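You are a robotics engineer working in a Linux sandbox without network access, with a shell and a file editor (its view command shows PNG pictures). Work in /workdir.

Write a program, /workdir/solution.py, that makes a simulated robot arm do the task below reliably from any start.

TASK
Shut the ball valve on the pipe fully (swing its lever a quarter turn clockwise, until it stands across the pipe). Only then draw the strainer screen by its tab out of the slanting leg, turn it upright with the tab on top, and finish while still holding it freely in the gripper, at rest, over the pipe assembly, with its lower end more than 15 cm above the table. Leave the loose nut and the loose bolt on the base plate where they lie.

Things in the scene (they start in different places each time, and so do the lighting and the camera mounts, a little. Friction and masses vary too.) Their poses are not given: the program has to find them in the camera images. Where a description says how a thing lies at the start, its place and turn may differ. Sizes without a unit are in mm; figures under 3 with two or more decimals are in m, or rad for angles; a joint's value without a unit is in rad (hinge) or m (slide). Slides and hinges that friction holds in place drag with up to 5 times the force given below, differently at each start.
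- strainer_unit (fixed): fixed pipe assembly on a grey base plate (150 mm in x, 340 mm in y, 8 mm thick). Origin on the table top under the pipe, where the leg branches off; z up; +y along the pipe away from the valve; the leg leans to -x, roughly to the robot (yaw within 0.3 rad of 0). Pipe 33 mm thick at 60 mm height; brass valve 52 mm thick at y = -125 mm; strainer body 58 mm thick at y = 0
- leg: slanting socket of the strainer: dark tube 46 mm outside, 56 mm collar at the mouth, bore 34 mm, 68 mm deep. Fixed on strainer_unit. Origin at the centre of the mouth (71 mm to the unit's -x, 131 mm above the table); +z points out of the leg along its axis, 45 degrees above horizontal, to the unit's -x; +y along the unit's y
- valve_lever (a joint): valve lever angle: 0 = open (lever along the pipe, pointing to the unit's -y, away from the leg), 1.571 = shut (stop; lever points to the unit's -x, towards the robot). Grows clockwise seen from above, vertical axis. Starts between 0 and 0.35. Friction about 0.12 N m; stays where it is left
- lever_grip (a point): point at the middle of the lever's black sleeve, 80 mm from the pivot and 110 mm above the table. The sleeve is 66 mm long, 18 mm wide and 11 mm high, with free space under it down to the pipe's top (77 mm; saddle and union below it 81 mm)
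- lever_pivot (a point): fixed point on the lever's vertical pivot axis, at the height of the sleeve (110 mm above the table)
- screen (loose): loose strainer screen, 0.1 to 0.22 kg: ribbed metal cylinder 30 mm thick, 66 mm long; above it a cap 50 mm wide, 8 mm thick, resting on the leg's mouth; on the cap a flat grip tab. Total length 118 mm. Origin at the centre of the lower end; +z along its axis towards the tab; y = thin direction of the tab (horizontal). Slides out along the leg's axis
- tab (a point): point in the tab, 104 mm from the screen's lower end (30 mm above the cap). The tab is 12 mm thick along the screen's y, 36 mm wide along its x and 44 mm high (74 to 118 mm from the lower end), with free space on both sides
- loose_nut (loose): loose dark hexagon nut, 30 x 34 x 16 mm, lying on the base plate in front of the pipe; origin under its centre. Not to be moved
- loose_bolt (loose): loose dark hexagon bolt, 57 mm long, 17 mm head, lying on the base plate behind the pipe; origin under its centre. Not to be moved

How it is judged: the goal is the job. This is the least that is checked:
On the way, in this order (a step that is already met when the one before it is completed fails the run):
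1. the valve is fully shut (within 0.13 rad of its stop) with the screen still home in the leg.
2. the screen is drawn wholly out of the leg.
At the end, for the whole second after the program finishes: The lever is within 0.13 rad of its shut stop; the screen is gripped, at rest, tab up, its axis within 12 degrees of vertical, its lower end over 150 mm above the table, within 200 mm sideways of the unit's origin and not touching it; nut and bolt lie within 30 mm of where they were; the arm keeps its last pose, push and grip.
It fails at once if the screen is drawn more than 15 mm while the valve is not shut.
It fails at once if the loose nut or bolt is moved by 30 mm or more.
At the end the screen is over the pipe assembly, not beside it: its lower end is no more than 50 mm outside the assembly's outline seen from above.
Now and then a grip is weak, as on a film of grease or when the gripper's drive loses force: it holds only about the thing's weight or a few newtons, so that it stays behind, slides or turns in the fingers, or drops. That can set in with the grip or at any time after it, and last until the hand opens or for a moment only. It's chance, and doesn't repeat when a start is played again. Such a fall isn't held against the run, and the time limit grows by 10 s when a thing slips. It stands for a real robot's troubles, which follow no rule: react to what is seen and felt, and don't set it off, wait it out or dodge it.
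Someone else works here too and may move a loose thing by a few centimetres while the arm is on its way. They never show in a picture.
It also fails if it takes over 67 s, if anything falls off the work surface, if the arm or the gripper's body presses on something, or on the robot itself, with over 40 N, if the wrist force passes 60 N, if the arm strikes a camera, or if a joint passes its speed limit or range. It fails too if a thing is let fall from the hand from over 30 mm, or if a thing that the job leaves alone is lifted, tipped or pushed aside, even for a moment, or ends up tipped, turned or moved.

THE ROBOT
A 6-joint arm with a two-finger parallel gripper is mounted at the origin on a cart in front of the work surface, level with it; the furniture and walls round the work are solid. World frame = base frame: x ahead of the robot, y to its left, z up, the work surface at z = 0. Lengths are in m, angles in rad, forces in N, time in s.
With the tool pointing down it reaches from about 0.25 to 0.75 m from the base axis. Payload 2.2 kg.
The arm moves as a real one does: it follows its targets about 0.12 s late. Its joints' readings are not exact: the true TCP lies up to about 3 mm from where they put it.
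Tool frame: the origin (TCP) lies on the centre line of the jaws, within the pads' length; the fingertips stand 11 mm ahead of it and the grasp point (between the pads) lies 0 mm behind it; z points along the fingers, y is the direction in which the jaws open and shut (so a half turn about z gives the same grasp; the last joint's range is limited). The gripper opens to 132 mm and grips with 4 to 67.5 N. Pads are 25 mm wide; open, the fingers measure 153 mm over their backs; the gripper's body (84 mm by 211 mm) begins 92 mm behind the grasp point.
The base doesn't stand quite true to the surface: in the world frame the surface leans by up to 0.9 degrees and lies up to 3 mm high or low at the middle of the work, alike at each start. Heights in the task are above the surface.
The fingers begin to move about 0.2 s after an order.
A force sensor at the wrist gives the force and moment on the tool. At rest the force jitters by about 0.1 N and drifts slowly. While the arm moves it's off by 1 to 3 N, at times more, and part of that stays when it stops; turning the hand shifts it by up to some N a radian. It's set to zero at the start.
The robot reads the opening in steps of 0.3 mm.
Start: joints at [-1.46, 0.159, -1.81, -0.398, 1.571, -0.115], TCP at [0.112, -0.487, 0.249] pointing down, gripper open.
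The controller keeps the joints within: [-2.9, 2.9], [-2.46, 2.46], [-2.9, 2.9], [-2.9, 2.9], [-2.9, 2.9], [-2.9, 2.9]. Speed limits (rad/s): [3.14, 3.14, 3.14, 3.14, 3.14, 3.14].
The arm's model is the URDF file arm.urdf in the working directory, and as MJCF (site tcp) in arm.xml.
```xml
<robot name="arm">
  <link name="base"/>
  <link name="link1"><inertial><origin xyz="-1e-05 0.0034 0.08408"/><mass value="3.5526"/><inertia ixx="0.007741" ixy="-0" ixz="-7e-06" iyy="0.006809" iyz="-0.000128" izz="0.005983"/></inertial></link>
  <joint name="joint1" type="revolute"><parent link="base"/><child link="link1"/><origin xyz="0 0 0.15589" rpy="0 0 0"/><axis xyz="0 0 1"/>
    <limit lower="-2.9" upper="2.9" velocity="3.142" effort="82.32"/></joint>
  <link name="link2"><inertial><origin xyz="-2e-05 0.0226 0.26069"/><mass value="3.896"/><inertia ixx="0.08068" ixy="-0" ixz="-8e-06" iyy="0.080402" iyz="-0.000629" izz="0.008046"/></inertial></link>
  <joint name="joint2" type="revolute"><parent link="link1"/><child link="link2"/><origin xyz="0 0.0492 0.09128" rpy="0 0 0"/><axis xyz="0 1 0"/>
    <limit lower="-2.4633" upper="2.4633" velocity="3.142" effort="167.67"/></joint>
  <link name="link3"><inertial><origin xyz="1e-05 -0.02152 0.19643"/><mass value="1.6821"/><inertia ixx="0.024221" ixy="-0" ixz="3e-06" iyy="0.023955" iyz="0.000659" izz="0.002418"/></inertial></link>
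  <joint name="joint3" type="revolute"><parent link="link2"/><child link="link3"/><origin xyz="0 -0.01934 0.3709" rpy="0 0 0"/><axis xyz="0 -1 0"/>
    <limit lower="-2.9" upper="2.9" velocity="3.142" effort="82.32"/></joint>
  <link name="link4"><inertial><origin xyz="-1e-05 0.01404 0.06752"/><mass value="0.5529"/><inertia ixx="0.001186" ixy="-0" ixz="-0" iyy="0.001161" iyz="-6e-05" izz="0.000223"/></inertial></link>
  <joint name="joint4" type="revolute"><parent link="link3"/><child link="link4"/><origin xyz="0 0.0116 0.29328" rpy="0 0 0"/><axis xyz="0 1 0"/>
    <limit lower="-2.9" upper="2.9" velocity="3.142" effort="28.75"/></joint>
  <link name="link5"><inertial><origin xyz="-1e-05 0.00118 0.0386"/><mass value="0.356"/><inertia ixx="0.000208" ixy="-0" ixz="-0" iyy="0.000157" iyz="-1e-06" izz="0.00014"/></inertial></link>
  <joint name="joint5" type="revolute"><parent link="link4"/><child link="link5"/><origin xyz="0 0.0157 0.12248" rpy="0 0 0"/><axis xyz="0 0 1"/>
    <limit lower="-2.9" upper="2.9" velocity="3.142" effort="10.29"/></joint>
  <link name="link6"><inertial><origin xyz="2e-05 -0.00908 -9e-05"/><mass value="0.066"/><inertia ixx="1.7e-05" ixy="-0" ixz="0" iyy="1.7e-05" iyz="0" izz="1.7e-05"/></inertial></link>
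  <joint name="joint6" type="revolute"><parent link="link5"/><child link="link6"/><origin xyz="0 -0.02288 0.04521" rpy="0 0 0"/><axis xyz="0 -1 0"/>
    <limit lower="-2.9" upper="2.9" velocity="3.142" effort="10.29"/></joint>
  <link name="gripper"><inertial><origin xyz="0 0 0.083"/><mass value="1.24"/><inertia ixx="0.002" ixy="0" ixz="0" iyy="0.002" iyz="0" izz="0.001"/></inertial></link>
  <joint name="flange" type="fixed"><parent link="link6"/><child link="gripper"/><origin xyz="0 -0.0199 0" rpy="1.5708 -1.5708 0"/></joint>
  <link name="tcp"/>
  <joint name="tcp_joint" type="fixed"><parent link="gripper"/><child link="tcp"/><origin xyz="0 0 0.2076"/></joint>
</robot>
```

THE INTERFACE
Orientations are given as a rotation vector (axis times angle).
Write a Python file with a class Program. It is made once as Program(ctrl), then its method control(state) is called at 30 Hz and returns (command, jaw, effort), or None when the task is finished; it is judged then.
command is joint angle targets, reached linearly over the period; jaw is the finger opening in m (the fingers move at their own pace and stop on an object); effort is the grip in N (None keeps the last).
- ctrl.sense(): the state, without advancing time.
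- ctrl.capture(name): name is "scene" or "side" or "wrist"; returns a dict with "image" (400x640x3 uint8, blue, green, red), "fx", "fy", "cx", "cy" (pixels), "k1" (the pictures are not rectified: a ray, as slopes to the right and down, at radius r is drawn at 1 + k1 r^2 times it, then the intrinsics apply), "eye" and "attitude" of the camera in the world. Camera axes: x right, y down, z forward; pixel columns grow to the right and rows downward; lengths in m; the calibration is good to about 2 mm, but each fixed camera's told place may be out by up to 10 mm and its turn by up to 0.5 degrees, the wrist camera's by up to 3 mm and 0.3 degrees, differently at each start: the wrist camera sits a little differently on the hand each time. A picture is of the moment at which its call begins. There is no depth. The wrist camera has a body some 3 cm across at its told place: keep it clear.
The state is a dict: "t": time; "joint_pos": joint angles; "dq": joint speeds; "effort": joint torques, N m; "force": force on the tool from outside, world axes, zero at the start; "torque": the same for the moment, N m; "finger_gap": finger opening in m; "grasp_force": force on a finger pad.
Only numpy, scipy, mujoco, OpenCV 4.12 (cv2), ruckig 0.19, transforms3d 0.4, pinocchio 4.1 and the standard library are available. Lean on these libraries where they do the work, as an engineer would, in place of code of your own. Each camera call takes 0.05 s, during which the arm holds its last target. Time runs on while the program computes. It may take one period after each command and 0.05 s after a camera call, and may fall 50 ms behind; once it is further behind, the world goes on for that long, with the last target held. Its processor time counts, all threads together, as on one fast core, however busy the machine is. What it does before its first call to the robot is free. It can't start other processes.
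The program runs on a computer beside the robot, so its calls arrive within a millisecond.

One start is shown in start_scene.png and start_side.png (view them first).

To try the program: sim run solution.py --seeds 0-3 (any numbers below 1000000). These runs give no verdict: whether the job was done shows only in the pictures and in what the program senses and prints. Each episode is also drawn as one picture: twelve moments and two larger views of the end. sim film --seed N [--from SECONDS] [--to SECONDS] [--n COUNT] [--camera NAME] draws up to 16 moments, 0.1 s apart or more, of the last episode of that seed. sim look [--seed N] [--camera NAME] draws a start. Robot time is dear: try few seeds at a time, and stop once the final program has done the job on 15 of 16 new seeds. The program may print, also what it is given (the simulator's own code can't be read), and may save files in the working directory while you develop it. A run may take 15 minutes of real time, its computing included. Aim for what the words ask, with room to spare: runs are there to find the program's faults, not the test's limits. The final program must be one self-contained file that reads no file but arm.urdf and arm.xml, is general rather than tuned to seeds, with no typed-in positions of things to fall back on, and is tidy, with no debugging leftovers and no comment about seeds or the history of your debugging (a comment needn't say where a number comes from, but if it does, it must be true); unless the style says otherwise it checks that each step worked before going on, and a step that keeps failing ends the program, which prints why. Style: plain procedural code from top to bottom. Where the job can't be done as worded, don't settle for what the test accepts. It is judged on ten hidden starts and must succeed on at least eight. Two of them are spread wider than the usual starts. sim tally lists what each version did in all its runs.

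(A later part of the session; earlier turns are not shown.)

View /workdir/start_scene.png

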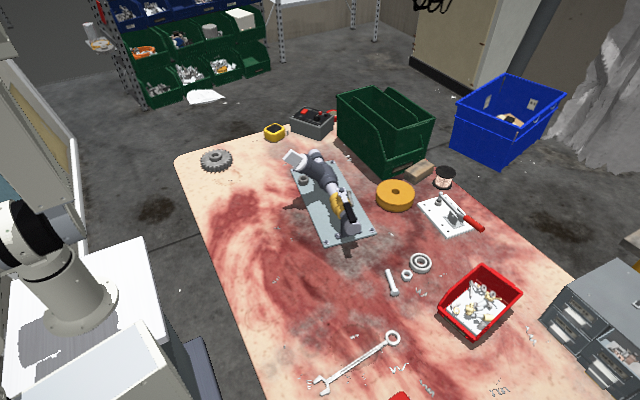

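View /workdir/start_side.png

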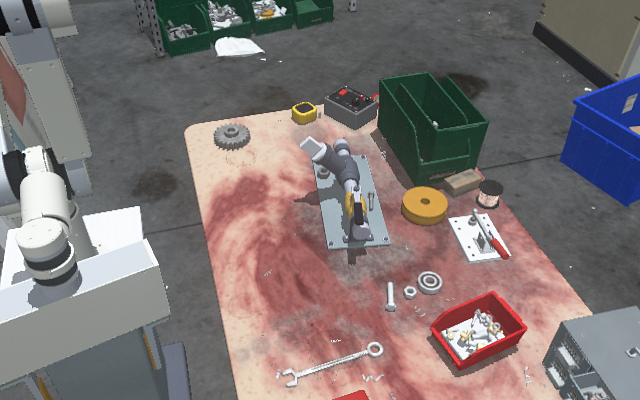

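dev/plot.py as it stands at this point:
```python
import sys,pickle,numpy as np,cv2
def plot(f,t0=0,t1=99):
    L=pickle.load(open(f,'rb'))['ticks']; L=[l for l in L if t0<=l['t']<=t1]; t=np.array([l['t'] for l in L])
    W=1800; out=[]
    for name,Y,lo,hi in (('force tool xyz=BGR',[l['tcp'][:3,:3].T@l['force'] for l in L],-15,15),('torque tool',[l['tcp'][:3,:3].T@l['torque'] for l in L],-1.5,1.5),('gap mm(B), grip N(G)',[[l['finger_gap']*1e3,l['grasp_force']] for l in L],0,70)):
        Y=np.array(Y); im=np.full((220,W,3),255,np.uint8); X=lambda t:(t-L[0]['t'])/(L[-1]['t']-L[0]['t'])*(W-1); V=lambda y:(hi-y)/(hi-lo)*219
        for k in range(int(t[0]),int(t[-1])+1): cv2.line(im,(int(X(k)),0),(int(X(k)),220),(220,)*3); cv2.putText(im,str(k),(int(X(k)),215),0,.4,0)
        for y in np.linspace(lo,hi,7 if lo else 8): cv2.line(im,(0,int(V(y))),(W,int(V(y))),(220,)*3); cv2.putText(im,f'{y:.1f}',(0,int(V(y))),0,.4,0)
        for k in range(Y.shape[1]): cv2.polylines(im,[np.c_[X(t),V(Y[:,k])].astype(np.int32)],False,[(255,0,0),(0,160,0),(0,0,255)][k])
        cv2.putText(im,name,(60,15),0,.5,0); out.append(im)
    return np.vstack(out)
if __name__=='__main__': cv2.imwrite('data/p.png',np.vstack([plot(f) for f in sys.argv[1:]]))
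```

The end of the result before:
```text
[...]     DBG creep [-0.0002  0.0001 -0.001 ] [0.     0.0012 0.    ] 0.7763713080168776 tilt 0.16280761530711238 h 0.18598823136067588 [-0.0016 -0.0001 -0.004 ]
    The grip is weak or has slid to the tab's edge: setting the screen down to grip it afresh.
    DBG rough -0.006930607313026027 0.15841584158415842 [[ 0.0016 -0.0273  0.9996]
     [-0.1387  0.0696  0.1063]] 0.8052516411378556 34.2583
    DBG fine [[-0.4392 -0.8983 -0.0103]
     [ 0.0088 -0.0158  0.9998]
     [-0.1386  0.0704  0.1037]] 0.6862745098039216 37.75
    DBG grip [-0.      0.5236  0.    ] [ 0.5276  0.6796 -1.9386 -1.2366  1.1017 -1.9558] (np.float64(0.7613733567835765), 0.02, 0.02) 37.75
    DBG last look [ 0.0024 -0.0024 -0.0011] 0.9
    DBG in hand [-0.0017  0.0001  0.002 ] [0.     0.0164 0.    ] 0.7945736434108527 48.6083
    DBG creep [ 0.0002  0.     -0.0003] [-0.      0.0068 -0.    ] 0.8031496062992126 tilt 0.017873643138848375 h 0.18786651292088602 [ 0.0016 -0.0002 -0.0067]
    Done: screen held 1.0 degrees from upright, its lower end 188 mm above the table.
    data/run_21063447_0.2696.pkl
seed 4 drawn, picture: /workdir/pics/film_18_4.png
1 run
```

View /workdir/pics/film_17_2.png

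View /workdir/pics/film_18_4.png

```bash
cd /workdir; sim film --seed 2 --from 22.5 --to 25.5 --n 16 --camera side; python3 dev/plot.py data/run_20932312* data/run_21063447*
```

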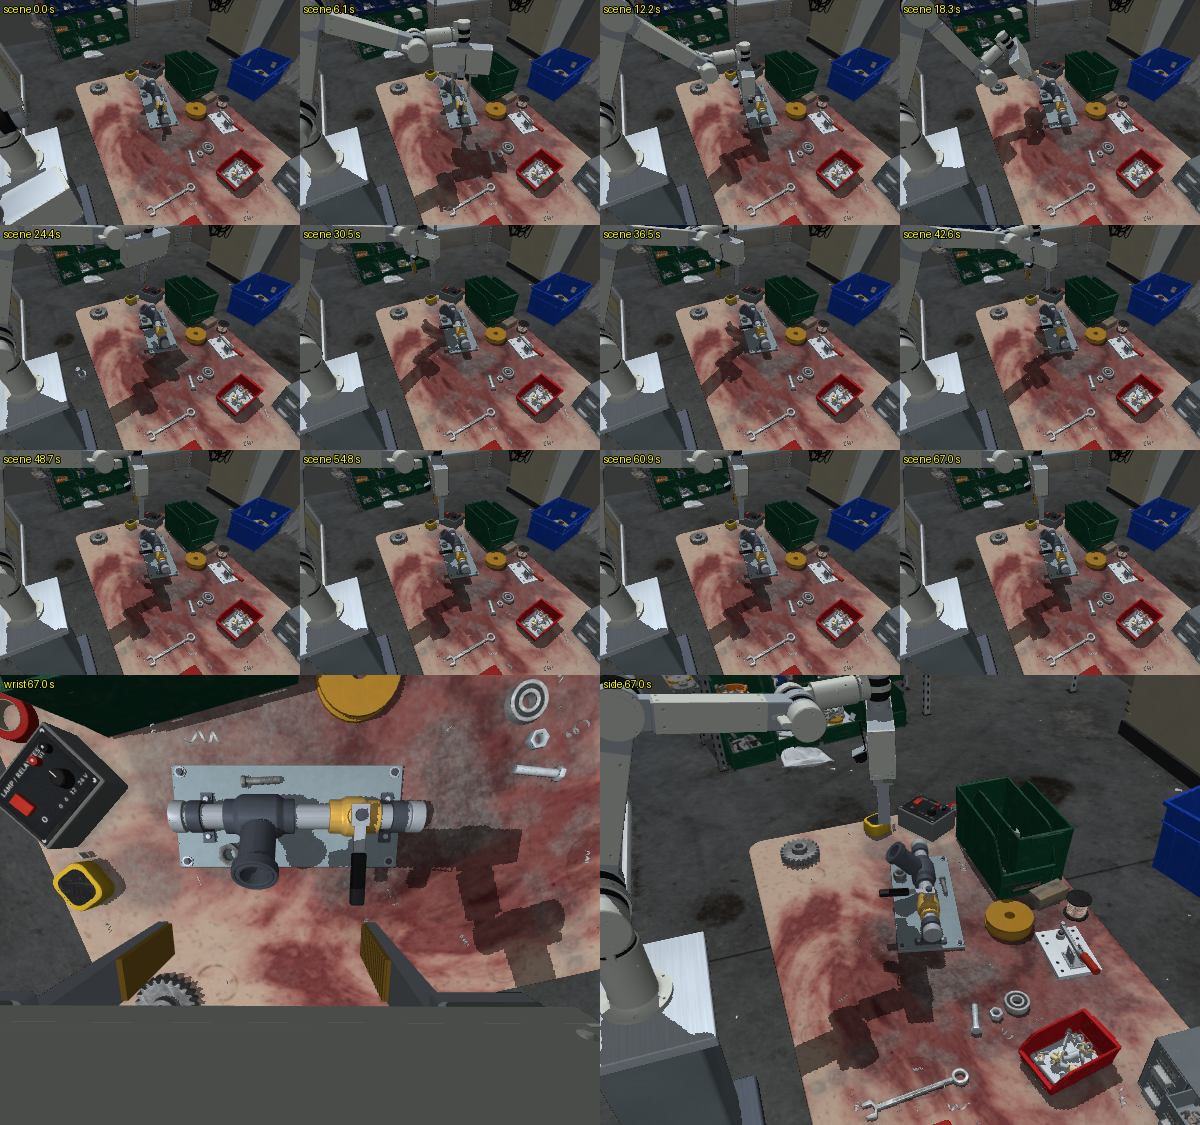

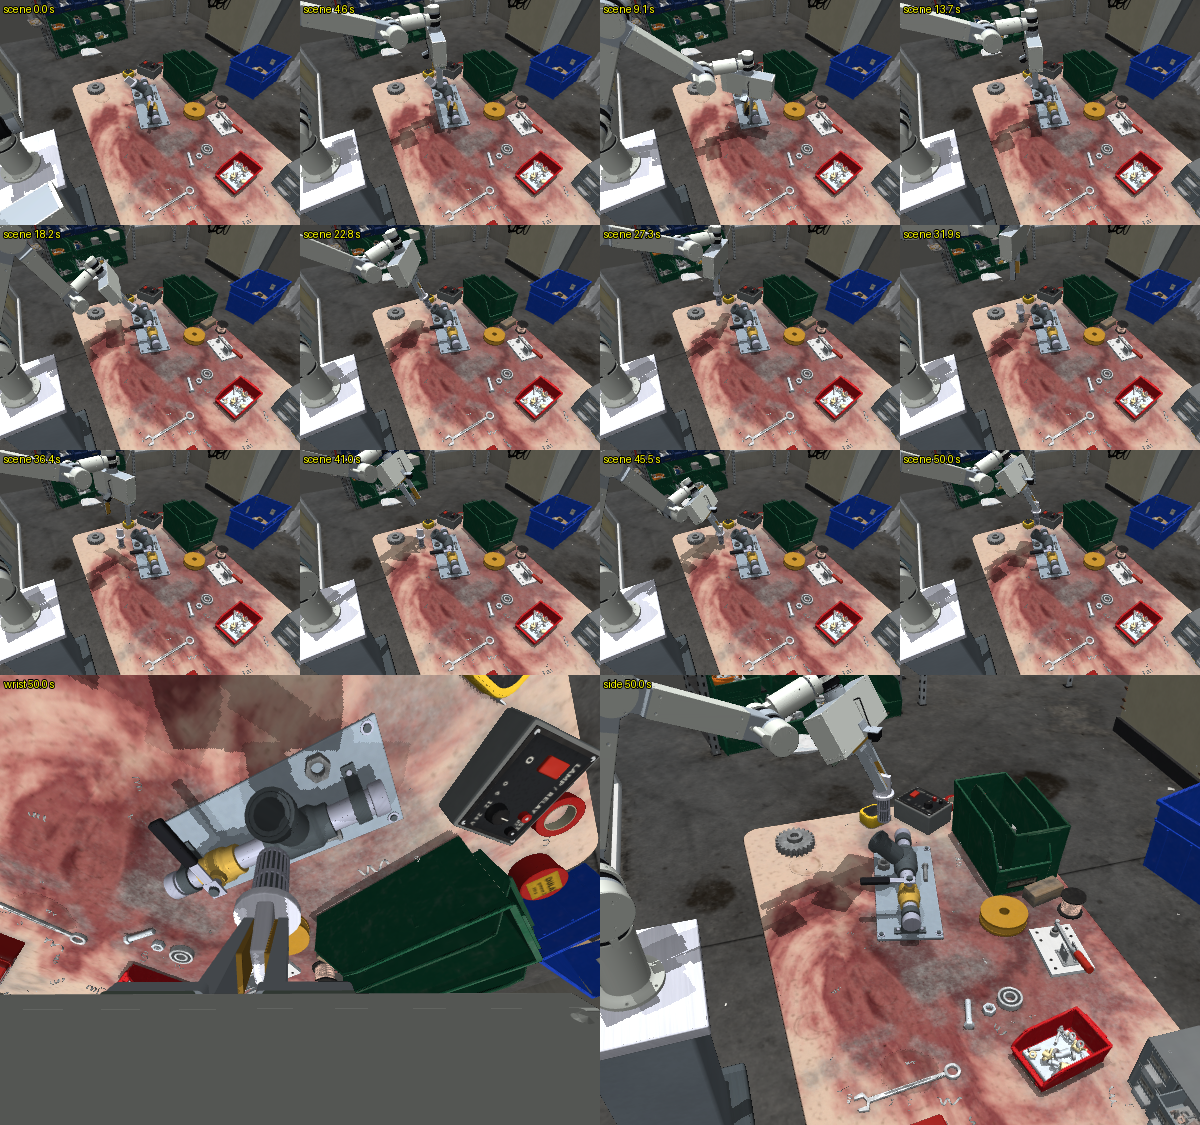

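```text
picture: /workdir/pics/part_0_2.png
```

View /workdir/pics/part_0_2.png

View /workdir/data/p.png

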